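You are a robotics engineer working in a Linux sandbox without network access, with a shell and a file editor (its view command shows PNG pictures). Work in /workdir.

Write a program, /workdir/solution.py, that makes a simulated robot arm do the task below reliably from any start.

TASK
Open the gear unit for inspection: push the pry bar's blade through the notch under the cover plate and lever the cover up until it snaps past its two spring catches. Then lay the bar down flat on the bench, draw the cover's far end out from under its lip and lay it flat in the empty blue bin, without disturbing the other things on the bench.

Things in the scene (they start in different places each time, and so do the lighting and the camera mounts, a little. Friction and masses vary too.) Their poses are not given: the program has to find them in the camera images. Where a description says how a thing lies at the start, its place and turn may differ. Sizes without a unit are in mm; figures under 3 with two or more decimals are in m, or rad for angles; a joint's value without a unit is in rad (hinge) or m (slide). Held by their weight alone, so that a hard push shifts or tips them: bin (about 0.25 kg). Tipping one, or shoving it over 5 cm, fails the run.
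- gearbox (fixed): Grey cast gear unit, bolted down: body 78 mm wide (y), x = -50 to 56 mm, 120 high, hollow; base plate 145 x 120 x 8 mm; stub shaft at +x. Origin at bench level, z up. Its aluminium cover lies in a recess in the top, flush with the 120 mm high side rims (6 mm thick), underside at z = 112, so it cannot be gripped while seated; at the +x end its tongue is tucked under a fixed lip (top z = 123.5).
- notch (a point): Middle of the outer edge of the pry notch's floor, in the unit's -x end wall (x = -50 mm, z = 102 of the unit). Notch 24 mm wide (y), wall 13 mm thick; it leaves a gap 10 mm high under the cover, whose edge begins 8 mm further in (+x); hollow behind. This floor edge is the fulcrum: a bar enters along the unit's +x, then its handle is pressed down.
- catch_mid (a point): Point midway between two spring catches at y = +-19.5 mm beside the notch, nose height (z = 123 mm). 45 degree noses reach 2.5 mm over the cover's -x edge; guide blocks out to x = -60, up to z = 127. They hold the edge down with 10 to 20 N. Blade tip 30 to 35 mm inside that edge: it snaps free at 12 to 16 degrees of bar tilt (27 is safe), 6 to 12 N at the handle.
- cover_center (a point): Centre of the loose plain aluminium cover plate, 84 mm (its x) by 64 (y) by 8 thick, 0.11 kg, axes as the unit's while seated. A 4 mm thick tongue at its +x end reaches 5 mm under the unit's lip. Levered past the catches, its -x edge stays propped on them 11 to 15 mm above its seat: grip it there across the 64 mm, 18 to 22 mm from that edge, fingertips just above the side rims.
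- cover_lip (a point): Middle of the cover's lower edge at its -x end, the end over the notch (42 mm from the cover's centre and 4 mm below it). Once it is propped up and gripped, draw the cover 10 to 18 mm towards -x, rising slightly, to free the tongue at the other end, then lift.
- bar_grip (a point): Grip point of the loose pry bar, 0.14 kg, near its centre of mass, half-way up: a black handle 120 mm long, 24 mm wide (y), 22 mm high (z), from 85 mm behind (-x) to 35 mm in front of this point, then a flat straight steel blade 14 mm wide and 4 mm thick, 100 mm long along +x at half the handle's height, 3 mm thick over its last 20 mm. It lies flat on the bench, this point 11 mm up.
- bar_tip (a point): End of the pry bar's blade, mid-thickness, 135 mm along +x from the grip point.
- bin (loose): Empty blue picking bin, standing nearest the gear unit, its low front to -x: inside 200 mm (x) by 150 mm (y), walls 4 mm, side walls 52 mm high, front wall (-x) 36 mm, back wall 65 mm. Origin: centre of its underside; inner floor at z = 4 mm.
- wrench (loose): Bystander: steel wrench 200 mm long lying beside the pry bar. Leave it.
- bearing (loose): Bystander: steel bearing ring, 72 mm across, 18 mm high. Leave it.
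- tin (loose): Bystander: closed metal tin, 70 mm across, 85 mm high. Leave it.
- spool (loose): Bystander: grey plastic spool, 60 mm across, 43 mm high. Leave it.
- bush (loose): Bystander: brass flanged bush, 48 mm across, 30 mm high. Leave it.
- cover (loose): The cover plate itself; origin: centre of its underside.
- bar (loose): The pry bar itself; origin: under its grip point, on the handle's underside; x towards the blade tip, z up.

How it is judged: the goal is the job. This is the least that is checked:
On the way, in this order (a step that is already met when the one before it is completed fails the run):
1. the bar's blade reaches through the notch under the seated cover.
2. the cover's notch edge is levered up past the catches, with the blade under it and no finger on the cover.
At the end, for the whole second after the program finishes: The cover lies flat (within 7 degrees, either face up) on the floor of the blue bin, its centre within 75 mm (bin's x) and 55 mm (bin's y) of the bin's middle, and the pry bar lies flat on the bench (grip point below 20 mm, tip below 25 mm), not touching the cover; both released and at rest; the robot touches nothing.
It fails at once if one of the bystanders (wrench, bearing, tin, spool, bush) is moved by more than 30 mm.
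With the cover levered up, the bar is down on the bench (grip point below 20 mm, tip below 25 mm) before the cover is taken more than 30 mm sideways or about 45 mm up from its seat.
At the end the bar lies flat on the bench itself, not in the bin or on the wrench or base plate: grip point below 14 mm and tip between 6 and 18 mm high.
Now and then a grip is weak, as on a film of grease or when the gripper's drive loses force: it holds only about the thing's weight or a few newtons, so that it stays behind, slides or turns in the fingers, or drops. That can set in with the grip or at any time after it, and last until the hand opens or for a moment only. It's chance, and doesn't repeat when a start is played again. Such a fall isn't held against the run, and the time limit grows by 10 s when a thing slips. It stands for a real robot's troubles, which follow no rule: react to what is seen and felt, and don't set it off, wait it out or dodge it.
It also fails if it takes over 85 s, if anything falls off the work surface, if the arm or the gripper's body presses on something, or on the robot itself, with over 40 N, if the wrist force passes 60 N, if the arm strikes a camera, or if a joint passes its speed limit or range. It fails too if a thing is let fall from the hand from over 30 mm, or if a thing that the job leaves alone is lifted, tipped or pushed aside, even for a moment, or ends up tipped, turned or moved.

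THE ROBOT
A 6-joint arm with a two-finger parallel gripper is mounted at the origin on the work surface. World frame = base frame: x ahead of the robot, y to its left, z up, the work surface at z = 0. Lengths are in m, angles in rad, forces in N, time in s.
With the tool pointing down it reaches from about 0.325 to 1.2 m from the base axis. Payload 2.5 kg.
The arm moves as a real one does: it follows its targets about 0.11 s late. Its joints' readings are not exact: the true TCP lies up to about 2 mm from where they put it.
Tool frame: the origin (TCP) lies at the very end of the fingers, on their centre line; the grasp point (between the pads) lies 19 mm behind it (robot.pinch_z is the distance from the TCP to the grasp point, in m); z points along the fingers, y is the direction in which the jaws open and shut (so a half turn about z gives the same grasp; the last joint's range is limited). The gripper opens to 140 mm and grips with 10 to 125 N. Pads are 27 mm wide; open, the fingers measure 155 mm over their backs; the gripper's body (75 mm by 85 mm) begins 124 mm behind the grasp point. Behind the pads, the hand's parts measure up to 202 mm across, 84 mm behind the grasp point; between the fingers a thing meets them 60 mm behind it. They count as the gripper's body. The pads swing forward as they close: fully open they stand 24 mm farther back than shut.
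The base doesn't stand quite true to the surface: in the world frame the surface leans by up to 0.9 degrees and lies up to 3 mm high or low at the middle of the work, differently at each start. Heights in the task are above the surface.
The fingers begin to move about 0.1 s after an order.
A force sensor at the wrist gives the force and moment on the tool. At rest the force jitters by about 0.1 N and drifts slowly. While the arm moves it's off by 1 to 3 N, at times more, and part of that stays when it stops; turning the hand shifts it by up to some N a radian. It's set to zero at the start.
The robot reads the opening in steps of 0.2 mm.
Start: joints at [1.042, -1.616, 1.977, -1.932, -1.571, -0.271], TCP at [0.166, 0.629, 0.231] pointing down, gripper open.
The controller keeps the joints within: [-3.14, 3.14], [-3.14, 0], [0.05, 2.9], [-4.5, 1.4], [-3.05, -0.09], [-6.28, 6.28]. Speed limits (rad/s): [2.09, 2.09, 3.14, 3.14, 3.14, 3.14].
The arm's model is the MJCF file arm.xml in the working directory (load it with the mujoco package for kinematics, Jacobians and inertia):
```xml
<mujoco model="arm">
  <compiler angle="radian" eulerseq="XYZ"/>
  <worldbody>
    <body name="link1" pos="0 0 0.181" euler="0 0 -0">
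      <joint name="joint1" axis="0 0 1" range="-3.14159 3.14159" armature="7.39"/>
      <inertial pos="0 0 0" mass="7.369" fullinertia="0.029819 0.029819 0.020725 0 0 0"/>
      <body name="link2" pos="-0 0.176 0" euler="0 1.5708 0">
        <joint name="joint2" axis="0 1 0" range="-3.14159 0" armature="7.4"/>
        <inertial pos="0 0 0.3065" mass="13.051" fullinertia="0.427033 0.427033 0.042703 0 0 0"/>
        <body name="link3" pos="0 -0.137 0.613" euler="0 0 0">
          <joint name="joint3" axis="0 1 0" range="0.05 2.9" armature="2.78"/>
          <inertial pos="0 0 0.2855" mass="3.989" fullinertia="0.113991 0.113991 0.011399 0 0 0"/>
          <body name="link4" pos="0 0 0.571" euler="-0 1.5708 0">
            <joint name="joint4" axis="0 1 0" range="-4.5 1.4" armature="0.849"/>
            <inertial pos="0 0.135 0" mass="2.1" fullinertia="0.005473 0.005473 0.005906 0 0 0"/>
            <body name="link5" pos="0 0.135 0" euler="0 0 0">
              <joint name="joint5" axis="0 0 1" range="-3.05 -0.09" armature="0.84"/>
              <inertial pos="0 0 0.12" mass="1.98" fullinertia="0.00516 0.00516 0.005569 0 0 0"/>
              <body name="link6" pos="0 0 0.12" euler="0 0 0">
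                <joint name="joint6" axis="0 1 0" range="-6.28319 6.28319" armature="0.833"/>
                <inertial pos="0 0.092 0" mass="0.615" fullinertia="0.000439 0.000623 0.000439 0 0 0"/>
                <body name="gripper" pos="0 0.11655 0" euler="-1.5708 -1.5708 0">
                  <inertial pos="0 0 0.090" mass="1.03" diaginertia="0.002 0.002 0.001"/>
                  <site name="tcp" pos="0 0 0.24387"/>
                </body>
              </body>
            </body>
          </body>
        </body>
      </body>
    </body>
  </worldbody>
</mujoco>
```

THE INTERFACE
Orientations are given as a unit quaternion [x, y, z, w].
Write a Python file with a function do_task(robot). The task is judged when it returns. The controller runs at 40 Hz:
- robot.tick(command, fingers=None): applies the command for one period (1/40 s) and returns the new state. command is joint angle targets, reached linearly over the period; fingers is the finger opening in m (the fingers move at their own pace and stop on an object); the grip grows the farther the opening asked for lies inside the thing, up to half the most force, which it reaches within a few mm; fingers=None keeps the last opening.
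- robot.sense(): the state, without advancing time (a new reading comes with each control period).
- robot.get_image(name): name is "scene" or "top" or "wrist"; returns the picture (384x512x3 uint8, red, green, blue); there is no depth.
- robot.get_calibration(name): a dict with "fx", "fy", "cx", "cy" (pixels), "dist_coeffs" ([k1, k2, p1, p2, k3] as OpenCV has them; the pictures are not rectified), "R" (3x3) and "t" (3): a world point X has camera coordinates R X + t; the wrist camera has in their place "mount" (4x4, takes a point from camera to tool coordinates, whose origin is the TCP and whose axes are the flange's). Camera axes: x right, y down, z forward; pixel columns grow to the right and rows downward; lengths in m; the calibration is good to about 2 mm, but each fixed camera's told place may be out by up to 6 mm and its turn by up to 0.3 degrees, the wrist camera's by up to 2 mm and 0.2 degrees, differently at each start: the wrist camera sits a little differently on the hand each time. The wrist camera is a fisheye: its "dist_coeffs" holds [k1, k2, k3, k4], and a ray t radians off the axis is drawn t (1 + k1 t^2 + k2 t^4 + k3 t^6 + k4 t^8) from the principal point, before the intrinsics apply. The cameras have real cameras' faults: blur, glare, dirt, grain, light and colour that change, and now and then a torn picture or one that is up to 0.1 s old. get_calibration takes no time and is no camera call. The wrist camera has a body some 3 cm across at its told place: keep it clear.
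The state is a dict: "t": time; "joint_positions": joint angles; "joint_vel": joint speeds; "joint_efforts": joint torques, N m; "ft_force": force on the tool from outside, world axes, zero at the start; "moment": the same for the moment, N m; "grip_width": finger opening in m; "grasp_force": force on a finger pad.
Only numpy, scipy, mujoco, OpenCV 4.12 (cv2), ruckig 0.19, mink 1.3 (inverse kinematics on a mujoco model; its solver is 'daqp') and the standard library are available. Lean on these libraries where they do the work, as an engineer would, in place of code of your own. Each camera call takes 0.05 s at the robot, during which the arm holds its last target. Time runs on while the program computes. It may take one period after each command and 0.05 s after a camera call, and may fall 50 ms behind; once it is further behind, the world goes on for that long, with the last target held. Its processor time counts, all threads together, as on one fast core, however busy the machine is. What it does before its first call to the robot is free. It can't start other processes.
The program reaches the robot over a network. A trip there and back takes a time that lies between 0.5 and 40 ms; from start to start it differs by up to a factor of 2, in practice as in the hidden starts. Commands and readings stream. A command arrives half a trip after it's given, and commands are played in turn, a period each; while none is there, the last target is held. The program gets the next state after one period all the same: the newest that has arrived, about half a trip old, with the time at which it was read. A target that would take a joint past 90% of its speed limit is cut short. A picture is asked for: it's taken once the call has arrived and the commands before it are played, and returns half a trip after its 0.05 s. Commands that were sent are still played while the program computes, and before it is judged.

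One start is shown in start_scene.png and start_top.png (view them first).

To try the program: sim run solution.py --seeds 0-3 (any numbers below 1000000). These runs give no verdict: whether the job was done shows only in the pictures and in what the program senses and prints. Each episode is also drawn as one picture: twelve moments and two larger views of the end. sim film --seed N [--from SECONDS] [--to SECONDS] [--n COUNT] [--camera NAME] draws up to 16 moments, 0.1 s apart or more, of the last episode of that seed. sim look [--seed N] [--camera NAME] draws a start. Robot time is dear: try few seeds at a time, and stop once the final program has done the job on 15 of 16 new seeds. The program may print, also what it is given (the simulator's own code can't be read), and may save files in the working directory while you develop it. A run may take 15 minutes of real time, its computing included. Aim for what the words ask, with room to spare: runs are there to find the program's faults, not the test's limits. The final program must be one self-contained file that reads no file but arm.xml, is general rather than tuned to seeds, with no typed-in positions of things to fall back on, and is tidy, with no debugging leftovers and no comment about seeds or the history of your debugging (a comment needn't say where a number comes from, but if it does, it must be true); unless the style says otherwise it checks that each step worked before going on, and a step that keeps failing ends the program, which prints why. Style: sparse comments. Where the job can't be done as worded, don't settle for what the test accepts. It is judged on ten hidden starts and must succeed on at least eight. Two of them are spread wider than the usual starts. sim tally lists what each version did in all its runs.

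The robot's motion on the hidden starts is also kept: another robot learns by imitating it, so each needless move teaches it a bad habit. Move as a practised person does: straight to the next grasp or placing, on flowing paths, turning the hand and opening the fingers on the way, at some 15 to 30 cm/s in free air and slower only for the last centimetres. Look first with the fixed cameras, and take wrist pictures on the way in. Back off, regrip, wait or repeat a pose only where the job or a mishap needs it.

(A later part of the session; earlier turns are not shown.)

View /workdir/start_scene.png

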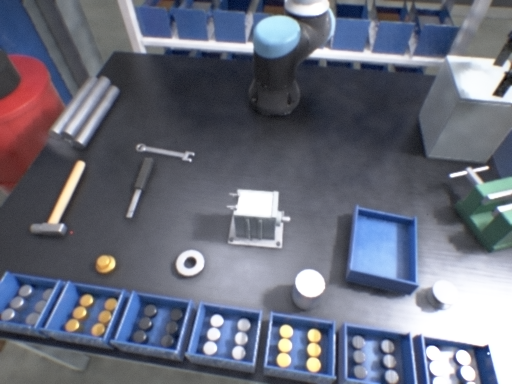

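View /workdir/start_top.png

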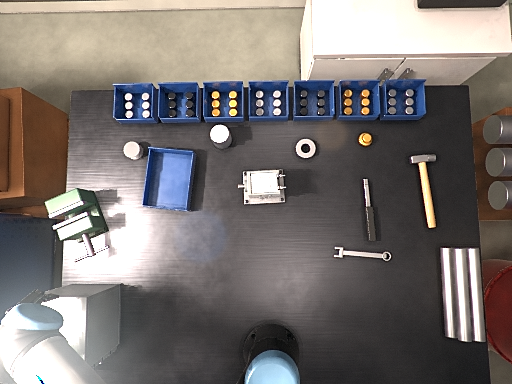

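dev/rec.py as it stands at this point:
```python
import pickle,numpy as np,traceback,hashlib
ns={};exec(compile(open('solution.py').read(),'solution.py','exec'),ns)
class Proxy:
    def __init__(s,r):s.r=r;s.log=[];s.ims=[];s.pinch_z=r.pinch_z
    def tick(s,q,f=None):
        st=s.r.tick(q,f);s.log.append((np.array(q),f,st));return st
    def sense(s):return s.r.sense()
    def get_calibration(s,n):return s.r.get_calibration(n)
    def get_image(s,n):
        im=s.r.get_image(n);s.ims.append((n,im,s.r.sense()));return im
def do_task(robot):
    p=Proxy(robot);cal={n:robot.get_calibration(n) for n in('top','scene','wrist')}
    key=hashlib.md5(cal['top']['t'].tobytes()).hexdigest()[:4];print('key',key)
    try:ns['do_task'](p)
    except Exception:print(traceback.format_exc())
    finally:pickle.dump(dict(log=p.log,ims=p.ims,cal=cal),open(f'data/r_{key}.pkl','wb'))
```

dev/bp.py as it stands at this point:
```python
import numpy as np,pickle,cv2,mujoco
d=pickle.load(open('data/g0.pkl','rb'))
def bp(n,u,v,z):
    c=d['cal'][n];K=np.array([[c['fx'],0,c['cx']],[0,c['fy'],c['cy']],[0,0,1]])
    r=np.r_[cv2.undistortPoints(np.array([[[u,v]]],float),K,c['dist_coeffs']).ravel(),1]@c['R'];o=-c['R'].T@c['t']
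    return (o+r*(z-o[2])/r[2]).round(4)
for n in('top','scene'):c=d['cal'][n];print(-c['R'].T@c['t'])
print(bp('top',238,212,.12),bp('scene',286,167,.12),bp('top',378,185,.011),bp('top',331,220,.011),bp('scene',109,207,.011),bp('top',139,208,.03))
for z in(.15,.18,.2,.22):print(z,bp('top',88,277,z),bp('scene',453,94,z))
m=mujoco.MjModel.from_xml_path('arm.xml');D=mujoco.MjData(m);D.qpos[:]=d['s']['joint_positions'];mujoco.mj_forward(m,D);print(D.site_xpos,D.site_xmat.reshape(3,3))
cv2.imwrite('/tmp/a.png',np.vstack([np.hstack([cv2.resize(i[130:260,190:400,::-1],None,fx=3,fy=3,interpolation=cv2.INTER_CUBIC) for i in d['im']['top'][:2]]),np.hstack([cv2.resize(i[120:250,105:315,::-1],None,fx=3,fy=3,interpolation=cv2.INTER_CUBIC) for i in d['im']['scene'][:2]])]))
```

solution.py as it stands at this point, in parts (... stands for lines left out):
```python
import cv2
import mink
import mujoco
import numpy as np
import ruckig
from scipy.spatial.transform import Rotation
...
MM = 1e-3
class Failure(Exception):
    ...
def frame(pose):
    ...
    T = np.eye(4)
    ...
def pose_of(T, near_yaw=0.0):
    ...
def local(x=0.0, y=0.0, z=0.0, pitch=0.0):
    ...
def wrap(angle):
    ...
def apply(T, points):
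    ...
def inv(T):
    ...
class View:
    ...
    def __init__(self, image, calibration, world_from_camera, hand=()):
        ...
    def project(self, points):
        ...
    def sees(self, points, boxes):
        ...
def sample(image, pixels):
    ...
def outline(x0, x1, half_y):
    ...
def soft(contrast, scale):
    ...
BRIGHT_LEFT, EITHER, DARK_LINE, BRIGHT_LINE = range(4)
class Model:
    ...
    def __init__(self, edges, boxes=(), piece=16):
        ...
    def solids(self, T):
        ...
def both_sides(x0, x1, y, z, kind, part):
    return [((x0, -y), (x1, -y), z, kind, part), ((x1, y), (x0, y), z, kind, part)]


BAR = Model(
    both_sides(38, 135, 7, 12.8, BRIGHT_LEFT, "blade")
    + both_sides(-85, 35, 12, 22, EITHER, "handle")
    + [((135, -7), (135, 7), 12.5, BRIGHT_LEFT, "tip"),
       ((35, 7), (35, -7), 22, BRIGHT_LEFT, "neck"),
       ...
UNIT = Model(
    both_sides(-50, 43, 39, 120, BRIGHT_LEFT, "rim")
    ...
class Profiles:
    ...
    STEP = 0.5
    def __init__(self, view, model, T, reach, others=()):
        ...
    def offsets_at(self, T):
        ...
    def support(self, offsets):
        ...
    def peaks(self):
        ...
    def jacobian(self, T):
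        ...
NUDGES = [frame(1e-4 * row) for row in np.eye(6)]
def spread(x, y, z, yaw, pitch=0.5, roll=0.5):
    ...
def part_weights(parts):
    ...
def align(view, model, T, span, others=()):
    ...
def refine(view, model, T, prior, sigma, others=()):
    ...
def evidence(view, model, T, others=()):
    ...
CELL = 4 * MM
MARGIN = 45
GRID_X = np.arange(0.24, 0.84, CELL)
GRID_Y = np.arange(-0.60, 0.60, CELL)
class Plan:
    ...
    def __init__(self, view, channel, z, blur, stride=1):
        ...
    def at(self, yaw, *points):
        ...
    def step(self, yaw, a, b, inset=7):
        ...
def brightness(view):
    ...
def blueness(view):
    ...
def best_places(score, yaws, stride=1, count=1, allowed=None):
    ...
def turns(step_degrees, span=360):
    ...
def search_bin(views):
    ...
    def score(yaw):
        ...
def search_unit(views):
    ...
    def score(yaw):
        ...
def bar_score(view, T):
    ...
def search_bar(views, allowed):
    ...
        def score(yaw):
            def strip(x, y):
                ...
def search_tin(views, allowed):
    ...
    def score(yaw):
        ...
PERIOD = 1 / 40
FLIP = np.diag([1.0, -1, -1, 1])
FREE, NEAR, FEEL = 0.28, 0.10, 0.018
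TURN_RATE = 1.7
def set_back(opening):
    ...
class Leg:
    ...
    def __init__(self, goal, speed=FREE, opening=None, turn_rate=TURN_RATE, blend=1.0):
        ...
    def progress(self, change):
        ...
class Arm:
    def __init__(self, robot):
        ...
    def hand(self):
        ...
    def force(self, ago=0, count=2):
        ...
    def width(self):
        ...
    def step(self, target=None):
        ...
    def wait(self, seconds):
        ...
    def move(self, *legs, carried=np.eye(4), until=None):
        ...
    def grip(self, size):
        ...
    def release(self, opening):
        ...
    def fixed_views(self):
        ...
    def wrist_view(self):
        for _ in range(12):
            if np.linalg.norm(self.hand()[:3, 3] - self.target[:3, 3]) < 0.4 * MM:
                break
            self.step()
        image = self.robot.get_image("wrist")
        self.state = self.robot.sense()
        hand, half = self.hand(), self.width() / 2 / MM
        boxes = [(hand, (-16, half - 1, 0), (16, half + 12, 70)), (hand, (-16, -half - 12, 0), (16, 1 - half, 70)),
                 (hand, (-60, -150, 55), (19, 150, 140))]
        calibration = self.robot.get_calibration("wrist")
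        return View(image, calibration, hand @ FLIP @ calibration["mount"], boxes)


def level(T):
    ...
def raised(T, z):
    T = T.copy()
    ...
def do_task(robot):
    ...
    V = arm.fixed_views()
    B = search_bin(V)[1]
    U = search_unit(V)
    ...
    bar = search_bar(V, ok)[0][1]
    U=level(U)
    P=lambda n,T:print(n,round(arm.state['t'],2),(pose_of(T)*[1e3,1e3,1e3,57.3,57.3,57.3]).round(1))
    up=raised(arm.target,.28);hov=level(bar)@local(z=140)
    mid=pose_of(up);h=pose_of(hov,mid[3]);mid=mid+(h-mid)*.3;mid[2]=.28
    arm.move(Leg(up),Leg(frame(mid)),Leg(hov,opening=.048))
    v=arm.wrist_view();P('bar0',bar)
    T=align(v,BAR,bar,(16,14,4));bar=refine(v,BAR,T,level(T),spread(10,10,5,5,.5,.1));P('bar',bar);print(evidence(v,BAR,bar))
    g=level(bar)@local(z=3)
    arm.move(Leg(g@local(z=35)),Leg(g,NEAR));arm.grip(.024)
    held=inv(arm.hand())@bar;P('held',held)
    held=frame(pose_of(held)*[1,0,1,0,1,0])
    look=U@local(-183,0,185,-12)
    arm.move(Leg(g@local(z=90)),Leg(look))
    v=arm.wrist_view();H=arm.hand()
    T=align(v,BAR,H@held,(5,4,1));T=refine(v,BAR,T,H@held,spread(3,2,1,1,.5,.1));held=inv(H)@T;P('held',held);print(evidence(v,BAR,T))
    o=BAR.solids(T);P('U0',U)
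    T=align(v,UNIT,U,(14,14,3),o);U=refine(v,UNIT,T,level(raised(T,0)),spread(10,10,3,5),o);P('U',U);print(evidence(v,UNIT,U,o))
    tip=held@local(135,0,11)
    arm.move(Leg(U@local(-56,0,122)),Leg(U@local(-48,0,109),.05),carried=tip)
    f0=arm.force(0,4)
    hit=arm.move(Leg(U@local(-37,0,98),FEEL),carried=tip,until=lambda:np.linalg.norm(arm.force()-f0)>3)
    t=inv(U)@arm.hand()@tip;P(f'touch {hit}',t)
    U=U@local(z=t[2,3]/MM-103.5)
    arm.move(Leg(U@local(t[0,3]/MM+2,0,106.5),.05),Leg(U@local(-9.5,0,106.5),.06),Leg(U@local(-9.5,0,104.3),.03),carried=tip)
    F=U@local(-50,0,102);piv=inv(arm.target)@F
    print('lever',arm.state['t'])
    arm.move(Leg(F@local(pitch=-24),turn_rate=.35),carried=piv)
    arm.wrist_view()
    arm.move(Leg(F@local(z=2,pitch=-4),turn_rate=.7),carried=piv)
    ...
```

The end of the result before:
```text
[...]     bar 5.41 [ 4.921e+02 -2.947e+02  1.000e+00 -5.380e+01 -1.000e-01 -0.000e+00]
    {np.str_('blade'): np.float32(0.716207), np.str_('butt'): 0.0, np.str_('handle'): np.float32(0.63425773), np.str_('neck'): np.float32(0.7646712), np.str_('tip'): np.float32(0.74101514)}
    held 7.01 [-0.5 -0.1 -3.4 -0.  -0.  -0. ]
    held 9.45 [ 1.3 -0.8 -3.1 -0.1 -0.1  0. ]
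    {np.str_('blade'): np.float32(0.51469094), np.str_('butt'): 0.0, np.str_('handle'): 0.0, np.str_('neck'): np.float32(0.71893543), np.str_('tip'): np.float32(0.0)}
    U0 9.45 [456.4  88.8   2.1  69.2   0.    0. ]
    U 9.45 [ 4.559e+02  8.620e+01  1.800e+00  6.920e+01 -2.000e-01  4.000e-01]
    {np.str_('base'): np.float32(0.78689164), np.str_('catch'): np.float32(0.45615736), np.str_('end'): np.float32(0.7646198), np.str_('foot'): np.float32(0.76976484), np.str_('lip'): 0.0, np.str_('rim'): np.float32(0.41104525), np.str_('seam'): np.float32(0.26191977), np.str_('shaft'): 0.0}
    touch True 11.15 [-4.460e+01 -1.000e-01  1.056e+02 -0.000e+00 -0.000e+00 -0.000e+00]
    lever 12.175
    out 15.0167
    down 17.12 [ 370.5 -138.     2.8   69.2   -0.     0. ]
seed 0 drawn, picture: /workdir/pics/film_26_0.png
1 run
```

```bash
cd /workdir; cat > dev/show.py <<'E'
import sys,pickle;sys.path.insert(0,'.')
from solution import *
np.set_printoptions(suppress=True,linewidth=200)
K=mink.Configuration(mujoco.MjModel.from_xml_path('arm.xml'))
def fk(q):K.update(np.array(q));return K.get_transform_frame_to_world('tcp','site').as_matrix()@FLIP
def load(k):return pickle.load(open(f'data/r_{k}.pkl','rb'))
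if __name__=='__main__':
  d=load(sys.argv[1])
  if len(sys.argv)>2:
    a,b,n=map(float,sys.argv[2:5])
    for q,f,s in d['log'][::int(n)]:
      if a<=s['t']<=b:
        H=fk(s['joint_positions']);F=s['ft_force'];M=s['moment']+np.cross(H[:3,2]*.244,F);L=level(H)[:3,:3]
        print('%.2f'%s['t'],(pose_of(H)[:5]*[1e3,1e3,1e3,57.3,57.3]).round(1),'err',((fk(q)-H)[:3,3]@L*1e3).round(1),'F',(F@L).round(1),'M',(M@L).round(2),'w %.1f g %.0f'%(s['grip_width']*1e3,s['grasp_force']))
  I=[cv2.putText(i[...,::-1].copy(),'%.1f'%s['t'],(5,20),0,.6,(0,0,255)) for n,i,s in d['ims'] if n=='wrist'][:12];I+=[I[0]*0]*(-len(I)%3)
  cv2.imwrite('/tmp/a.png',np.vstack([np.hstack(I[i:i+3]) for i in range(0,len(I),3)]))
E
python dev/show.py 899e 6.2 7.4 3;  python dev/show.py 899e 10.3 18 2
```

View /tmp/a.png

View /workdir/pics/film_26_0.png

```text
6.21 [ 492.1 -294.5   48.4  -53.8    0. ] err [  0.1  -0.2 -13. ] F [ 2.9 -2.3 -0.6] M [ 0.51  0.62 -0.03] w 48.0 g 0
6.28 [ 492.  -294.6   41.   -53.8    0. ] err [  0.1  -0.1 -12.5] F [ 2.2 -2.2 -0.1] M [ 0.5   0.46 -0.04] w 48.0 g 0
6.36 [ 492.1 -294.7   34.6  -53.8    0. ] err [  0.   -0.  -13.5] F [ 3.1 -1.5  0.3] M [ 0.32  0.66 -0.03] w 48.0 g 0
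6.43 [ 492.1 -294.8   27.6  -53.8   -0. ] err [ -0.1  -0.  -14.1] F [ 2.6 -1.8 -0.3] M [ 0.39  0.53 -0.03] w 48.0 g 0
6.51 [ 492.1 -294.8   20.3  -53.8   -0. ] err [ -0.1  -0.  -13. ] F [ 2.3 -2.9 -0.4] M [ 0.68  0.47 -0.03] w 48.0 g 0
6.58 [ 492.1 -294.7   13.1  -53.8    0. ] err [ 0.   0.  -8.7] F [ 2.9 -2.1 -0.6] M [ 0.47  0.6  -0.02] w 48.0 g 0
6.66 [ 491.9 -294.6    7.7  -53.8    0. ] err [ 0.2  0.  -3.7] F [ 3.3 -0.1 -0.8] M [ 0.01  0.71 -0.02] w 48.0 g 0
6.73 [ 491.9 -294.6    5.   -53.8    0. ] err [ 0.3  0.  -0.9] F [ 2.9 -1.3 -0.5] M [ 0.28  0.64 -0.03] w 48.0 g 0
6.81 [ 491.9 -294.6    4.2  -53.8    0. ] err [ 0.2  0.  -0.1] F [ 2.9 -1.4 -0.4] M [ 0.31  0.61 -0.01] w 47.1 g 0
6.88 [ 492.  -294.7    4.   -53.8    0. ] err [0.1 0.  0. ] F [ 2.5 -1.3 -0.2] M [ 0.28  0.53 -0.02] w 29.8 g 0
6.96 [ 492.4 -295.1    4.4  -53.8   -0. ] err [-0.5 -0.1 -0.4] F [ 3.1 -1.2  2.2] M [ 0.28  0.6  -0.04] w 20.6 g 63
7.03 [ 492.4 -295.1    4.4  -53.8   -0.1] err [-0.5 -0.1 -0.3] F [ 3.1 -1.3  4.9] M [ 0.35  0.61 -0.01] w 20.6 g 63
7.11 [ 492.4 -295.1    4.4  -53.8   -0.1] err [-0.5 -0.1  0.5] F [ 2.9 -1.2  4.4] M [ 0.34  0.52 -0.02] w 20.6 g 63
7.18 [ 492.2 -294.9    4.5  -53.8   -0. ] err [-0.3 -0.   4.2] F [ 2.5 -1.2 -1.7] M [ 0.26  0.51 -0.03] w 20.6 g 63
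7.26 [ 491.9 -294.5    5.7  -53.8    0. ] err [ 0.3  0.  11.3] F [ 2.4 -1.  -3.4] M [ 0.2   0.51 -0.03] w 20.6 g 63
7.33 [ 491.7 -294.4   10.2  -53.8    0.1] err [ 0.5  0.1 19.6] F [ 3.4 -1.2 -3.5] M [ 0.25  0.72 -0.03] w 20.6 g 63
10.32 [387.2 -93.2 117.1  69.3  -0.6] err [ 1.1 -0.4 -4.8] F [ 0.4 -0.3 -2.1] M [ 0.07  0.11 -0.  ] w 20.6 g 63
10.38 [387.3 -93.1 115.2  69.3  -0.4] err [ 2.3 -0.3 -5.1] F [-0.2 -0.  -1.9] M [-0.    0.   -0.01] w 20.6 g 63
10.43 [387.6 -92.6 113.6  69.3  -0.2] err [ 3.  -0.2 -5.5] F [ 0.3 -0.2 -1.3] M [ 0.04  0.08 -0.01] w 20.6 g 63
10.47 [388.  -91.8 111.7  69.3  -0.2] err [ 3.4 -0.1 -5.8] F [ 0.5 -0.4 -1.4] M [0.08 0.12 0.01] w 20.6 g 63
10.53 [388.4 -90.7 109.7  69.3  -0.2] err [ 3.5 -0.1 -5.8] F [-0.3  0.  -1.3] M [-0.02 -0.04  0.01] w 20.6 g 63
10.57 [388.9 -89.6 107.6  69.2  -0.2] err [ 3.1 -0.1 -5. ] F [-0.3 -0.  -1.1] M [-0.01 -0.05  0.  ] w 20.6 g 63
10.62 [389.3 -88.4 105.6  69.2  -0.2] err [ 2.2 -0.1 -3.4] F [-0.  -0.7 -1.6] M [ 0.16 -0.03 -0.01] w 20.6 g 63
10.68 [389.6 -87.4 103.8  69.2  -0.2] err [ 1.1 -0.2 -1.7] F [ 0.1 -0.4 -1.4] M [ 0.09 -0.    0.  ] w 20.6 g 63
10.72 [389.8 -86.7 102.7  69.2  -0.2] err [ 0.5 -0.3 -0.7] F [ 0.1 -0.2 -1.7] M [ 0.05 -0.01 -0.01] w 20.6 g 63
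10.78 [389.9 -86.4 102.2  69.3  -0.2] err [ 0.6 -0.3 -0.6] F [-0.1  0.3 -1.6] M [-0.08 -0.03  0.01] w 20.6 g 63
10.82 [390.  -86.3 102.   69.3  -0.2] err [ 1.1 -0.2 -1. ] F [-0.4  0.1 -1.4] M [-0.04 -0.08 -0.01] w 20.6 g 63
10.88 [390.1 -86.1 101.7  69.2  -0.2] err [ 1.4 -0.1 -1.4] F [-0.2  0.2 -1.3] M [-0.06 -0.02 -0.01] w 20.6 g 63
10.93 [390.3 -85.7 101.3  69.2  -0.2] err [ 1.6 -0.1 -1.6] F [-0.3 -0.1 -1.9] M [ 0.02 -0.04  0.  ] w 20.6 g 63
10.97 [390.5 -85.1 100.7  69.2  -0.2] err [ 1.7 -0.1 -1.6] F [-0.1 -0.3 -1.7] M [ 0.04 -0.02 -0.01] w 20.6 g 63
11.03 [390.7 -84.6 100.1  69.2  -0.2] err [ 1.8 -0.1 -1.7] F [-0.3 -0.2 -1.1] M [ 0.05 -0.1   0.  ] w 20.6 g 63
11.07 [391.  -84.   99.5  69.2  -0.2] err [ 1.8 -0.1 -1.7] F [-0.3  0.2 -0.4] M [-0.07 -0.21  0.01] w 20.6 g 63
11.12 [391.3 -83.5  99.   69.2  -0.2] err [ 1.8  0.  -1.8] F [-1.   0.3  1.5] M [-0.07 -0.48  0.  ] w 20.6 g 63
11.18 [391.6 -82.9  98.5  69.2  -0.2] err [ 1.5  0.1 -1.6] F [-1.   0.7  2.5] M [-0.17 -0.58  0.01] w 20.6 g 63
11.22 [391.9 -82.4  97.9  69.2  -0.2] err [ 0.9  0.2 -0.5] F [-0.8  0.1  4.1] M [-0.03 -0.65  0.02] w 20.6 g 63
11.28 [392.1 -82.   97.6  69.2  -0.2] err [0.5 0.3 1.3] F [-1.4  0.7  4.9] M [-0.17 -0.85  0.02] w 20.6 g 63
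11.32 [392.2 -81.7  97.7  69.2  -0.2] err [0.3 0.3 2.9] F [-1.6  0.5  4.3] M [-0.17 -0.86 -0.  ] w 20.6 g 63
11.38 [392.2 -81.6  98.4  69.2  -0.2] err [0.8 0.2 3.2] F [-1.3 -0.1  2.8] M [-0.07 -0.69 -0.04] w 20.6 g 63
11.43 [392.2 -81.4  99.5  69.2  -0.2] err [2.3 0.1 2.2] F [-1.  -0.5 -0.6] M [ 0.03 -0.37 -0.04] w 20.6 g 63
11.47 [392.2 -81.  100.6  69.2  -0.2] err [4.7 0.  1.2] F [-0.5 -0.1 -2.7] M [ 0.01 -0.03  0.01] w 20.6 g 63
11.53 [392.6 -80.  101.2  69.2  -0.2] err [ 6.6 -0.   0.6] F [-0.7  0.1 -2. ] M [-0.05 -0.08 -0.  ] w 20.6 g 63
11.57 [393.2 -78.3 101.5  69.2  -0.2] err [ 7.7 -0.   0.3] F [-0.3 -0.2 -1.6] M [ 0.02 -0.   -0.01] w 20.6 g 63
11.62 [394.1 -75.9 101.6  69.2  -0.2] err [ 8.2 -0.1  0.2] F [-0.7  0.3 -1.1] M [-0.09 -0.13  0.01] w 20.6 g 63
11.68 [395.  -73.3 101.6  69.2  -0.2] err [ 8.4 -0.1  0.2] F [-0.9 -0.2 -1.3] M [ 0.04 -0.19 -0.  ] w 20.6 g 63
11.72 [396.1 -70.5 101.7  69.2  -0.2] err [ 8.5 -0.1  0.2] F [-0.5 -0.6 -1. ] M [ 0.12 -0.1  -0.01] w 20.6 g 63
11.78 [397.1 -67.8 101.7  69.2  -0.2] err [ 8.5 -0.1  0.2] F [-0.4 -0.1 -1.4] M [ 0.01 -0.11  0.  ] w 20.6 g 63
11.82 [398.2 -65.  101.7  69.2  -0.2] err [ 8.5 -0.1  0.2] F [-0.6  0.6 -1.4] M [-0.17 -0.15 -0.  ] w 20.6 g 63
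11.88 [399.2 -62.2 101.7  69.2  -0.2] err [ 8.5 -0.1  0.2] F [-0.8  0.1 -2.1] M [-0.05 -0.18 -0.01] w 20.6 g 63
11.93 [400.3 -59.3 101.7  69.2  -0.2] err [ 8.  -0.1  0.2] F [-0.3 -0.9 -1.4] M [ 0.19 -0.06 -0.01] w 20.6 g 63
11.97 [401.4 -56.6 101.7  69.2  -0.2] err [ 6.4 -0.1  0.1] F [-0.3 -0.5 -2.1] M [ 0.11 -0.08 -0.  ] w 20.6 g 63
12.03 [402.3 -54.1 101.7  69.2  -0.2] err [ 4.  -0.1 -0.3] F [-0.2 -0.3 -2.3] M [ 0.05 -0.12  0.01] w 20.6 g 63
12.07 [403.  -52.2 101.7  69.3  -0.2] err [ 2.  -0.1 -1.2] F [ 1.1 -0.2 -1.9] M [ 0.02  0.16 -0.  ] w 20.6 g 63
12.12 [403.4 -51.1 101.5  69.3  -0.2] err [ 0.8 -0.1 -1.7] F [ 0.4 -0.5 -1.4] M [ 0.1   0.04 -0.  ] w 20.6 g 63
12.18 [403.6 -50.7 101.   69.3  -0.2] err [ 0.3 -0.1 -1.3] F [ 0.2 -0.2 -2. ] M [0.02 0.02 0.01] w 20.6 g 63
12.22 [403.7 -50.4 100.3  69.3  -0.2] err [ 0.1 -0.1 -0.6] F [-0.   0.3 -0.1] M [-0.06 -0.1  -0.01] w 20.6 g 63
12.28 [403.8 -50.4 100.   69.3  -0.2] err [ 0.  -0.1 -0.4] F [-0.2  0.7  1.1] M [-0.08 -0.19  0.04] w 20.6 g 63
12.32 [403.9 -50.4  99.9  69.3  -0.2] err [ 0.   0.  -0.5] F [-0.   0.9  1.8] M [-0.07 -0.24  0.05] w 20.6 g 63
12.38 [403.9 -50.4  99.8  69.2  -0.2] err [ 0.1  0.1 -0.9] F [-0.1  0.9  1.9] M [-0.08 -0.24  0.04] w 20.6 g 63
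12.43 [403.9 -50.4  99.6  69.2  -0.3] err [ 0.1  0.1 -1.5] F [0.1 0.9 1.9] M [-0.09 -0.19  0.04] w 20.6 g 63
12.47 [404.  -50.4  99.3  69.2  -0.5] err [ 0.1  0.1 -2.1] F [0.  0.7 2.5] M [-0.1  -0.18  0.02] w 20.6 g 63
12.53 [404.  -50.3  98.7  69.3  -0.8] err [ 0.2  0.1 -2.8] F [0.5 0.6 2. ] M [-0.06 -0.04  0.02] w 20.6 g 63
12.57 [404.  -50.3  98.   69.3  -1.3] err [ 0.3  0.1 -3.5] F [0.7 0.4 2. ] M [-0.03  0.04  0.03] w 20.6 g 63
12.62 [404.  -50.2  96.9  69.2  -1.9] err [ 0.4  0.1 -4.1] F [-0.2  0.4  1.9] M [-0.06 -0.1   0.02] w 20.6 g 63
12.68 [404.1 -50.   95.7  69.2  -2.6] err [ 0.5  0.1 -4.4] F [-0.8  0.3  1.5] M [-0.07 -0.17  0.01] w 20.6 g 63
12.72 [404.1 -49.9  94.2  69.2  -3.5] err [ 0.6  0.1 -4.7] F [-0.7 -0.1  2.2] M [-0.01 -0.07  0.  ] w 20.6 g 63
12.78 [404.1 -49.7  92.7  69.2  -4.4] err [ 0.7  0.1 -4.7] F [-0.1 -0.1  1.1] M [-0.03  0.08 -0.02] w 20.6 g 63
12.82 [404.2 -49.5  91.   69.2  -5.4] err [ 0.8  0.1 -4.8] F [-0.8 -0.3  1.6] M [-0.02  0.01 -0.01] w 20.6 g 63
12.88 [404.3 -49.3  89.4  69.2  -6.4] err [ 0.9  0.1 -4.8] F [-0.9  0.2  1.7] M [-0.13  0.08 -0.03] w 20.6 g 63
12.93 [404.3 -49.   87.7  69.2  -7.4] err [ 1.   0.1 -4.7] F [-1.4 -0.8  1.2] M [ 0.08 -0.01 -0.03] w 20.6 g 63
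12.97 [404.4 -48.7  86.   69.2  -8.4] err [ 1.1  0.1 -4.7] F [-1.1 -1.3  1.9] M [0.19 0.13 0.01] w 20.6 g 63
13.03 [404.5 -48.3  84.4  69.2  -9.4] err [ 1.2  0.1 -4.7] F [-1.7 -0.9  1.3] M [ 0.13  0.04 -0.  ] w 20.6 g 63
13.07 [404.7 -48.   82.8  69.2 -10.4] err [ 1.3  0.1 -4.6] F [-0.3 -0.9  1.4] M [0.11 0.44 0.  ] w 20.6 g 63
13.12 [404.8 -47.6  81.1  69.2 -11.4] err [ 1.4  0.1 -4.6] F [-1.3  0.   2.2] M [-0.1   0.39 -0.03] w 20.6 g 63
13.18 [404.9 -47.2  79.5  69.2 -12.4] err [ 1.5  0.1 -4.6] F [-1.1 -0.2  1.9] M [-0.05  0.53 -0.03] w 20.6 g 63
13.22 [405.1 -46.8  77.9  69.2 -13.4] err [ 1.6  0.1 -4.6] F [-1.9 -0.3  1.2] M [-0.06  0.44 -0.03] w 20.6 g 63
13.28 [405.3 -46.3  76.3  69.1 -14.4] err [ 1.7  0.1 -4.6] F [-1.7  0.3  0.8] M [-0.14  0.6  -0.04] w 20.6 g 63
13.32 [405.5 -45.9  74.8  69.1 -15.4] err [ 1.8  0.1 -4.6] F [-2.5 -0.2  3.5] M [0.12 0.65 0.07] w 20.6 g 63
13.38 [405.7 -45.4  73.2  69.1 -16.4] err [ 1.9  0.2 -4.6] F [-1.6  1.1  5. ] M [0.02 0.99 0.1 ] w 20.6 g 63
13.43 [405.9 -44.9  71.7  69.1 -17.4] err [ 2.   0.3 -4.6] F [ 1.1 -0.6  0.5] M [-0.03  1.06  0.  ] w 20.6 g 63
13.47 [406.  -44.2  70.   69.1 -18.4] err [ 2.   0.1 -4.3] F [-1.8  0.5  1.3] M [-0.23  0.89 -0.11] w 20.6 g 63
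13.53 [406.2 -43.6  68.4  69.1 -19.4] err [ 1.9  0.1 -4.1] F [-1.6  0.5  0.7] M [-0.19  1.   -0.07] w 20.6 g 63
13.57 [406.4 -43.   67.   69.1 -20.4] err [ 1.8  0.1 -3.6] F [-2.7 -0.5  0.4] M [0.02 0.9  0.01] w 20.6 g 63
13.62 [406.6 -42.4  65.6  69.1 -21.3] err [ 1.7  0.1 -3.1] F [-3.   0.1 -0.1] M [-0.13  0.86 -0.05] w 20.6 g 63
13.68 [406.8 -41.9  64.3  69.1 -22.1] err [ 1.4  0.1 -2.5] F [-2.4 -0.4  0.8] M [ 0.01  1.13 -0.  ] w 20.6 g 63
13.72 [407.  -41.5  63.3  69.1 -22.7] err [ 1.1  0.1 -1.8] F [-2.6  0.3  0.2] M [-0.15  1.08 -0.06] w 20.6 g 63
13.78 [407.1 -41.1  62.5  69.1 -23.3] err [ 0.8  0.1 -1.2] F [-2.9 -0.3  0.9] M [-0.02  1.13 -0.  ] w 20.6 g 63
13.82 [407.2 -40.9  62.   69.1 -23.6] err [ 0.6  0.1 -0.7] F [-3.1  0.2  0.3] M [-0.11  1.08 -0.04] w 20.6 g 63
13.88 [407.3 -40.7  61.6  69.1 -23.9] err [ 0.4  0.1 -0.3] F [-2.6  0.4  0.5] M [-0.14  1.23 -0.07] w 20.6 g 63
13.93 [407.3 -40.6  61.4  69.1 -24. ] err [ 0.3  0.1 -0.1] F [-3.1  0.2  0.7] M [-0.06  1.21 -0.01] w 20.6 g 63
14.07 [407.4 -40.5  61.3  69.1 -24.1] err [ 0.2  0.1 -0. ] F [-3.   0.1  0.4] M [-0.12  1.36 -0.07] w 20.6 g 63
14.12 [407.4 -40.5  61.3  69.1 -24.1] err [0.1 0.1 0.1] F [-3.1 -0.1  0.5] M [-0.07  1.32 -0.05] w 20.6 g 63
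14.17 [407.4 -40.5  61.3  69.1 -24.1] err [-0.1  0.1  0.6] F [-2.8  0.1  0.5] M [-0.15  1.37 -0.09] w 20.6 g 63
14.22 [407.4 -40.6  61.4  69.1 -24. ] err [-0.5  0.1  1.4] F [-3.2  0.  -0. ] M [-0.08  1.27 -0.04] w 20.6 g 63
14.27 [407.3 -40.7  61.7  69.1 -23.9] err [-1.   0.   2.6] F [-3.5  0.  -0.3] M [-0.12  1.06 -0.05] w 20.6 g 63
14.32 [407.2 -40.9  62.3  69.1 -23.5] err [-1.5 -0.   3.9] F [-2.1  0.1  0.1] M [-0.12  1.01 -0.07] w 20.6 g 63
14.37 [407.  -41.3  63.3  69.1 -22.8] err [-2.1 -0.1  5.3] F [-1.4 -0.  -0. ] M [-0.09  0.84 -0.05] w 20.6 g 63
14.42 [406.7 -41.9  64.7  69.1 -21.9] err [-2.6 -0.1  6.8] F [-1.3 -0.8 -0.3] M [0.06 0.77 0.02] w 20.6 g 63
14.47 [406.4 -42.7  66.6  69.1 -20.7] err [-2.8 -0.2  8. ] F [-0.8 -0.8  0.4] M [ 0.06  0.82 -0.01] w 20.6 g 63
14.52 [406.  -43.6  69.   69.1 -19.2] err [-2.9 -0.2  9. ] F [-0.  -0.3  0.2] M [-0.05  0.93 -0.03] w 20.6 g 63
14.57 [405.6 -44.6  71.8  69.1 -17.4] err [-2.8 -0.3  9.6] F [-1.2 -0.7 -0.2] M [0.08 0.57 0.  ] w 20.6 g 63
14.62 [405.2 -45.6  75.   69.1 -15.6] err [-2.5 -0.4  9.7] F [-0.9 -0.1 -1. ] M [-0.04  0.5  -0.02] w 20.6 g 63
14.67 [404.8 -46.5  78.2  69.1 -13.6] err [-2.2 -0.4  9.4] F [-0.   0.1 -0.8] M [-0.07  0.64 -0.02] w 20.6 g 63
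14.72 [404.5 -47.3  81.5  69.2 -11.7] err [-1.8 -0.4  8.6] F [-0.5 -0.1 -1.2] M [0.02 0.39 0.01] w 20.6 g 63
14.77 [404.3 -48.   84.6  69.2  -9.9] err [-1.4 -0.4  7.5] F [1.2 0.1 0.2] M [-0.04  0.73 -0.01] w 20.6 g 63
14.82 [404.2 -48.5  87.5  69.2  -8.3] err [-1.1 -0.3  6. ] F [ 0.8  0.6 -0.5] M [-0.18  0.53 -0.01] w 20.6 g 63
14.87 [404.1 -48.9  89.9  69.2  -7. ] err [-0.8 -0.3  4.5] F [-0.   0.3 -2.2] M [-0.08  0.21 -0.01] w 20.6 g 63
14.92 [404.1 -49.2  91.8  69.2  -5.9] err [-0.6 -0.2  3. ] F [ 0.  -0.2 -1.9] M [ 0.02  0.18 -0.01] w 20.6 g 63
14.97 [404.  -49.3  93.2  69.2  -5.2] err [-0.4 -0.1  1.8] F [ 0.7  0.5 -0.8] M [-0.13  0.32 -0.01] w 20.6 g 63
15.02 [404.  -49.5  94.1  69.2  -4.7] err [-0.3 -0.1  0.9] F [ 0.1  0.2 -1.9] M [-0.07  0.15 -0.02] w 20.6 g 63
15.07 [404.  -49.5  94.6  69.2  -4.4] err [-0.4 -0.1  0.5] F [ 0.4  0.3 -1.1] M [-0.09  0.27 -0.01] w 20.6 g 63
15.12 [404.  -49.6  94.8  69.2  -4.3] err [-1.4 -0.1  0.3] F [ 0.2  0.2 -1.4] M [-0.07  0.23 -0.  ] w 20.6 g 63
15.17 [403.9 -49.7  94.9  69.2  -4.2] err [-3.9 -0.1  0.5] F [ 0.3  0.6 -1.5] M [-0.16  0.22 -0.01] w 20.6 g 63
15.22 [403.6 -50.4  94.9  69.2  -4.1] err [-7.8 -0.1  0.9] F [ 0.8 -0.  -1.8] M [-0.01  0.26  0.01] w 20.6 g 63
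15.27 [403.  -52.   95.1  69.2  -4. ] err [-12.3  -0.2   1.3] F [ 1.1  0.  -2. ] M [-0.02  0.28 -0.  ] w 20.6 g 63
15.32 [401.8 -54.9  95.4  69.2  -3.9] err [-16.5  -0.2   1.7] F [ 0.9  0.6 -2.3] M [-0.14  0.21 -0.01] w 20.6 g 63
15.37 [400.2 -59.4  95.8  69.2  -3.6] err [-19.3  -0.2   1.9] F [ 0.5 -0.6 -2.1] M [0.15 0.14 0.01] w 20.6 g 63
15.42 [398.  -65.2  96.4  69.2  -3.3] err [-20.7  -0.1   2.1] F [ 0.  -0.  -0.4] M [-0.01  0.09 -0.01] w 20.6 g 63
15.47 [395.6 -71.7  97.   69.2  -2.9] err [-21.3  -0.1   2.1] F [ 0.4  0.2 -1.9] M [-0.06  0.17 -0.  ] w 20.6 g 63
15.52 [393.  -78.6  97.7  69.2  -2.5] err [-21.5  -0.1   2.1] F [-0.3  0.9 -1.6] M [-0.24  0.02 -0.01] w 20.6 g 63
15.57 [390.4 -85.6  98.4  69.2  -2.1] err [-21.5  -0.    2.1] F [-0.1 -0.9 -1.6] M [0.2  0.05 0.01] w 20.6 g 63
15.62 [387.7 -92.7  99.1  69.2  -1.7] err [-20.6  -0.    1.7] F [ 0.7 -2.2 -0.9] M [0.5  0.25 0.  ] w 20.6 g 63
15.67 [385.1 -99.7  99.8  69.2  -1.4] err [-18.4  -0.    0.2] F [ 0.4 -1.4 -2.2] M [0.33 0.19 0.02] w 20.6 g 63
15.72 [ 382.6 -106.3  100.3   69.2   -1. ] err [-15.2   0.1  -2.8] F [-0.  -0.5 -0.4] M [0.11 0.14 0.  ] w 20.6 g 63
15.77 [ 380.5 -112.   100.1   69.2   -0.7] err [-11.6   0.2  -7.4] F [-0.4 -0.5 -1. ] M [0.1  0.04 0.02] w 20.6 g 63
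15.82 [ 378.8 -116.7   98.7   69.2   -0.4] err [ -8.6   0.3 -12.9] F [-0.4 -0.2 -0.3] M [0.03 0.04 0.01] w 20.6 g 63
15.87 [ 377.5 -120.2   95.6   69.2   -0.3] err [ -7.    0.5 -18.3] F [ 0.7 -0.4 -0.8] M [0.09 0.27 0.  ] w 20.6 g 63
15.92 [ 376.5 -122.8   90.5   69.2   -0.2] err [ -6.5   0.5 -22.7] F [ 0.9 -0.9 -1.2] M [ 0.22  0.23 -0.  ] w 20.6 g 63
15.97 [ 375.7 -125.    83.6   69.2   -0.1] err [ -6.5   0.6 -25.6] F [ 0.8  0.  -1.3] M [-0.03  0.21 -0.01] w 20.6 g 63
16.02 [ 374.8 -127.1   75.2   69.2   -0.1] err [ -6.6   0.6 -26.9] F [-0.7  0.2 -1.1] M [-0.08 -0.2  -0.  ] w 20.6 g 63
16.07 [ 373.8 -129.3   66.    69.2   -0. ] err [ -6.4   0.5 -26.3] F [-0.1 -1.2 -1. ] M [ 0.3  -0.05 -0.  ] w 20.6 g 63
16.12 [ 372.8 -131.4   56.4   69.2   -0. ] err [ -5.8   0.4 -24. ] F [ 0.4 -0.9 -1.2] M [0.22 0.09 0.01] w 20.6 g 63
16.17 [ 371.8 -133.3   47.3   69.2    0. ] err [ -4.9   0.3 -20.1] F [-0.7 -0.1 -2.4] M [ 0.01 -0.15  0.01] w 20.6 g 63
16.22 [ 370.9 -135.    39.1   69.2    0. ] err [ -3.8   0.  -15.1] F [-0.5 -0.3 -3. ] M [ 0.09 -0.1  -0.  ] w 20.6 g 63
16.27 [ 370.2 -136.4   32.4   69.2    0. ] err [-2.6 -0.2 -9.9] F [-0.7 -0.7 -3.2] M [ 0.17 -0.14 -0.01] w 20.6 g 63
16.32 [ 369.6 -137.4   27.6   69.2    0.1] err [-1.6 -0.3 -5.6] F [-0.  -0.1 -2.9] M [0.05 0.03 0.01] w 20.6 g 63
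16.37 [ 369.3 -138.    24.6   69.2    0.1] err [-0.9 -0.4 -2.6] F [-1.1 -0.1 -2.8] M [ 0.05 -0.22 -0.01] w 20.6 g 63
16.42 [ 369.1 -138.4   22.9   69.2    0.1] err [-0.5 -0.4 -1. ] F [-0.7  0.1 -2.5] M [-0.05 -0.15 -0.  ] w 20.6 g 63
16.47 [ 369.1 -138.6   22.2   69.2    0.1] err [-0.3 -0.4 -1.2] F [ 0.1 -0.  -1.9] M [0.01 0.02 0.01] w 20.6 g 63
16.52 [ 369.2 -138.8   21.9   69.2    0.1] err [-0.2 -0.3 -2.2] F [ 0.6 -0.1 -1.5] M [ 0.    0.12 -0.02] w 20.6 g 63
16.57 [ 369.2 -138.9   21.4   69.2    0.1] err [-0.1 -0.2 -3.2] F [ 0.5 -0.2 -1.4] M [ 0.02  0.1  -0.  ] w 20.6 g 63
16.62 [ 369.3 -138.9   20.5   69.2    0.1] err [-0.  -0.1 -3.8] F [-0.  -0.  -1.7] M [-0.01 -0.   -0.01] w 20.6 g 63
16.67 [ 369.3 -138.9   19.2   69.2    0.1] err [-0.  -0.1 -4.1] F [ 0.5  0.3 -1.3] M [-0.05  0.1   0.  ] w 20.6 g 63
16.72 [ 369.3 -138.9   17.8   69.2    0.1] err [-0.  -0.1 -4.1] F [ 0.8  0.5 -1.9] M [-0.12  0.19 -0.01] w 20.6 g 63
16.77 [ 369.3 -138.9   16.3   69.2    0.1] err [-0.1 -0.1 -4.2] F [ 0.   0.3 -1.8] M [-0.08 -0.    0.  ] w 20.6 g 63
16.82 [ 369.3 -138.9   14.8   69.2    0.1] err [-0.1 -0.1 -4.2] F [ 0.4 -0.2 -1.5] M [0.06 0.09 0.  ] w 20.6 g 63
16.87 [ 369.2 -138.9   13.3   69.2    0.1] err [-0.1 -0.1 -4.2] F [ 0.1 -0.5 -1.4] M [ 0.11  0.   -0.01] w 20.6 g 63
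16.92 [ 369.2 -138.9   11.8   69.2    0.1] err [-0.1 -0.1 -4.2] F [-0.  -0.4 -2. ] M [ 0.08 -0.01  0.01] w 20.6 g 63
16.97 [ 369.2 -138.9   10.3   69.2    0.1] err [-0.1 -0.1 -4.2] F [-0.6  0.1 -1.7] M [-0.03 -0.14  0.  ] w 20.6 g 63
17.02 [ 369.2 -138.9    8.8   69.2    0.1] err [-0.1 -0.1 -4.2] F [-0.1  0.  -1.2] M [ 0.   -0.03 -0.01] w 20.6 g 63
17.07 [ 369.2 -138.9    7.3   69.2    0.1] err [-0.1 -0.1 -4.2] F [-0.3 -0.3 -1.4] M [ 0.07 -0.09 -0.01] w 20.6 g 63
17.12 [ 369.3 -138.9    5.8   69.2    0.1] err [-0.  -0.1 -4.2] F [-1.   2.8 10.6] M [ 0.2  -0.11  0.05] w 20.6 g 64
17.17 [ 370.1 -139.7    5.2   69.3    0.1] err [ 0.4  1.  -3.4] F [ 6.9 10.2 56.4] M [ 1.32 -1.52  0.05] w 20.8 g 68
```

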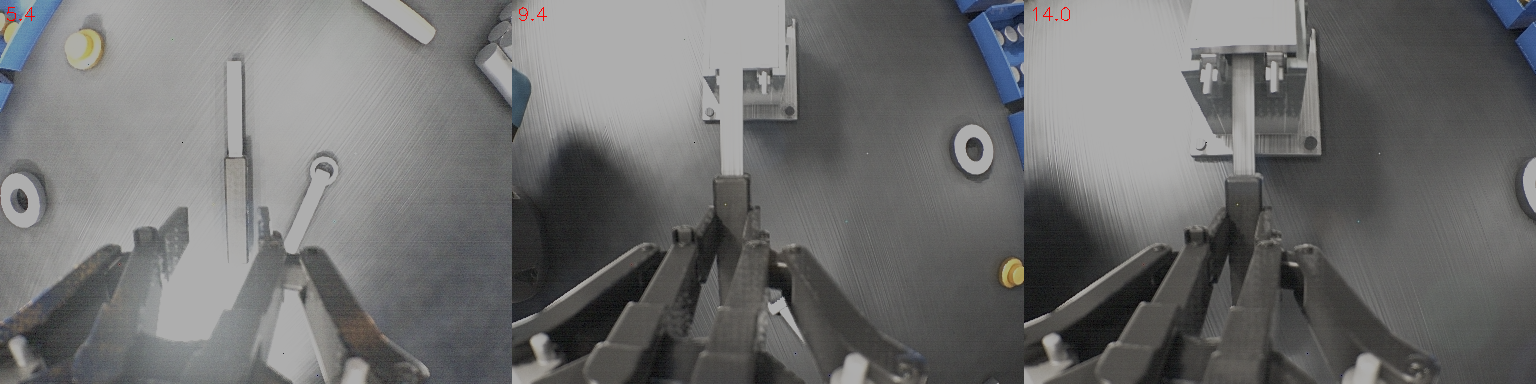

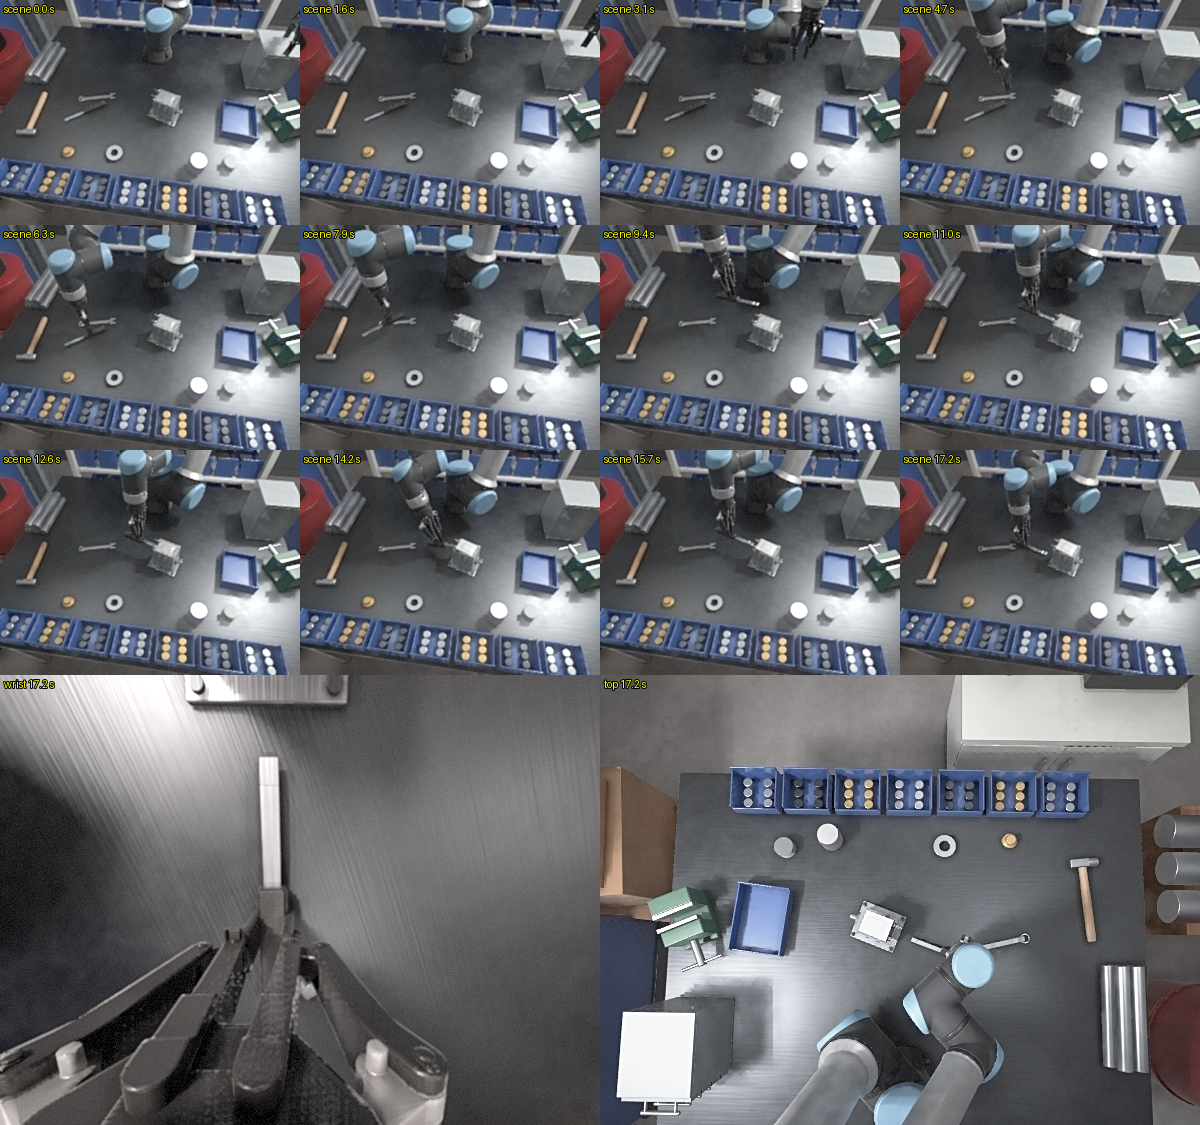

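```bash
cd /workdir; python - <<'E'
s=open('solution.py').read()
s=s.replace('((35, 7), (35, -7), 22, BRIGHT_LEFT','((35, 7), (35, -7), 13, BRIGHT_LEFT')
s=s.replace('''[(hand, (-16, half - 1, 0), (16, half + 12, 70)), (hand, (-16, -half - 12, 0), (16, 1 - half, 70)),
                 (hand, (-60, -150, 55), (19, 150, 140))]''','''[(hand, (-14, half, 0), (14, half + 10, 60)), (hand, (-14, -half - 10, 0), (14, -half, 60)),
                 (hand, (-19, half * 0.6, 55), (19, 110, 140)), (hand, (-19, -110, 55), (19, -half * 0.6, 140)),
                 (hand, (-38, -60, 135), (38, 60, 200))]''')
s=s.replace("print(evidence(v,BAR,bar))","E(evidence(v,BAR,bar))").replace("print(evidence(v,BAR,T))","E(evidence(v,BAR,T))").replace("print(evidence(v,UNIT,U,o))","E(evidence(v,UNIT,U,o))")
s=s.replace("    up=raised","    np.set_printoptions(suppress=True);E=lambda e:print('   ',*['%s %.2f'%x for x in e.items()])\n    up=raised")
s=s.replace('''    g=level(bar)@local(z=3)
    arm.move(Leg(g@local(z=35)),Leg(g,NEAR));arm.grip(.024)
''','''    def probe(g,ref,name):
        arm.wait(.2);f0=arm.force(0,3)
        hit=arm.move(Leg(g,.004),until=lambda:arm.force(0,1)[2]-f0[2]>2)
        print(name,hit,'ZERR %.1f'%((inv(ref)@arm.hand())[2,3]/MM+set_back(arm.width())))
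        arm.step(arm.hand()@local(z=1))
    g=level(bar)@local(z=6)
    arm.move(Leg(g@local(z=35)),Leg(g@local(z=-3),NEAR));probe(g@local(z=-14),level(bar),'bench')
    arm.move(Leg(g,.05));arm.grip(.024);arm.wrist_view()
''')
a=s.index("    U=U@local(z=t[2,3]");s=s[:a]+'''    U1=U;U=U@local(z=t[2,3]/MM-103.0)
    arm.move(Leg(U@local(t[0,3]/MM+2,0,106.5),.05),Leg(U@local(-9.5,0,106.5),.06),Leg(U@local(-9.5,0,104.3),.03),carried=tip)
    F=U@local(-50,0,102);piv=inv(arm.target)@F
    print('lever',arm.state['t'])
    arm.move(Leg(F@local(pitch=-24),turn_rate=.35),carried=piv)
    arm.wrist_view()
    arm.move(Leg(F@local(z=2,pitch=-4),turn_rate=.7),carried=piv)
    U=U1
    print('out',arm.state['t'])
    g=level(U)@local(-235,0,0);butt=held@local(-85)
    arm.move(Leg(U@local(-85,0,107,-4),.15),Leg(g@local(-85,0,8,-4)@local(220,0,11)),carried=tip)
    f0=arm.force(0,2)
    hit=arm.move(Leg(g@local(-85,0,-6,-4),.018),carried=butt,until=lambda:arm.force(0,1)[2]-f0[2]>4.5)
    P('down',arm.hand()@butt)
    arm.step(arm.hand());arm.release(.046)
    g=U@local(-22,0,0)
    arm.move(Leg(raised(arm.target,.15)),Leg(g@local(z=175),opening=.074))
    v=arm.wrist_view()
    T=align(v,UNIT,U,(4,4,1));U=refine(v,UNIT,T,U,spread(3,3,3,1,.3,.3));P('U',U);E(evidence(v,UNIT,U));g=U@local(-22,0,0)
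    arm.move(Leg(g@local(z=119),NEAR));probe(g@local(z=106),U@local(-22,0,120),'rim')
    g=U@local(-22,0,123-set_back(.064))
    arm.move(Leg(g,.05));arm.grip(.064);arm.wrist_view()
    print('draw',arm.state['t'])
    arm.move(Leg(g@local(-14,0,4),.04),Leg(g@local(-14,0,50)))
    arm.wrist_view()
    b=frame([*B[:2],U[2,3],pose_of(U)[3]])@local(-22,0,0)
    arm.move(Leg(b@local(z=150,pitch=-4)),Leg(b@local(z=16,pitch=-4)))
    f0=arm.force(0,2)
    hit=arm.move(Leg(b@local(z=-4,pitch=-4),.015),until=lambda:arm.force(0,1)[2]-f0[2]>4)
    P('bin',arm.hand());arm.step(arm.hand());arm.release(.085)
    arm.move(Leg(arm.target@local(z=100)));arm.wrist_view()
'''
open('solution.py','w').write(s)
E
sim run dev/rec.py --seeds 0; python dev/show.py 899e 18.8 45 2
```

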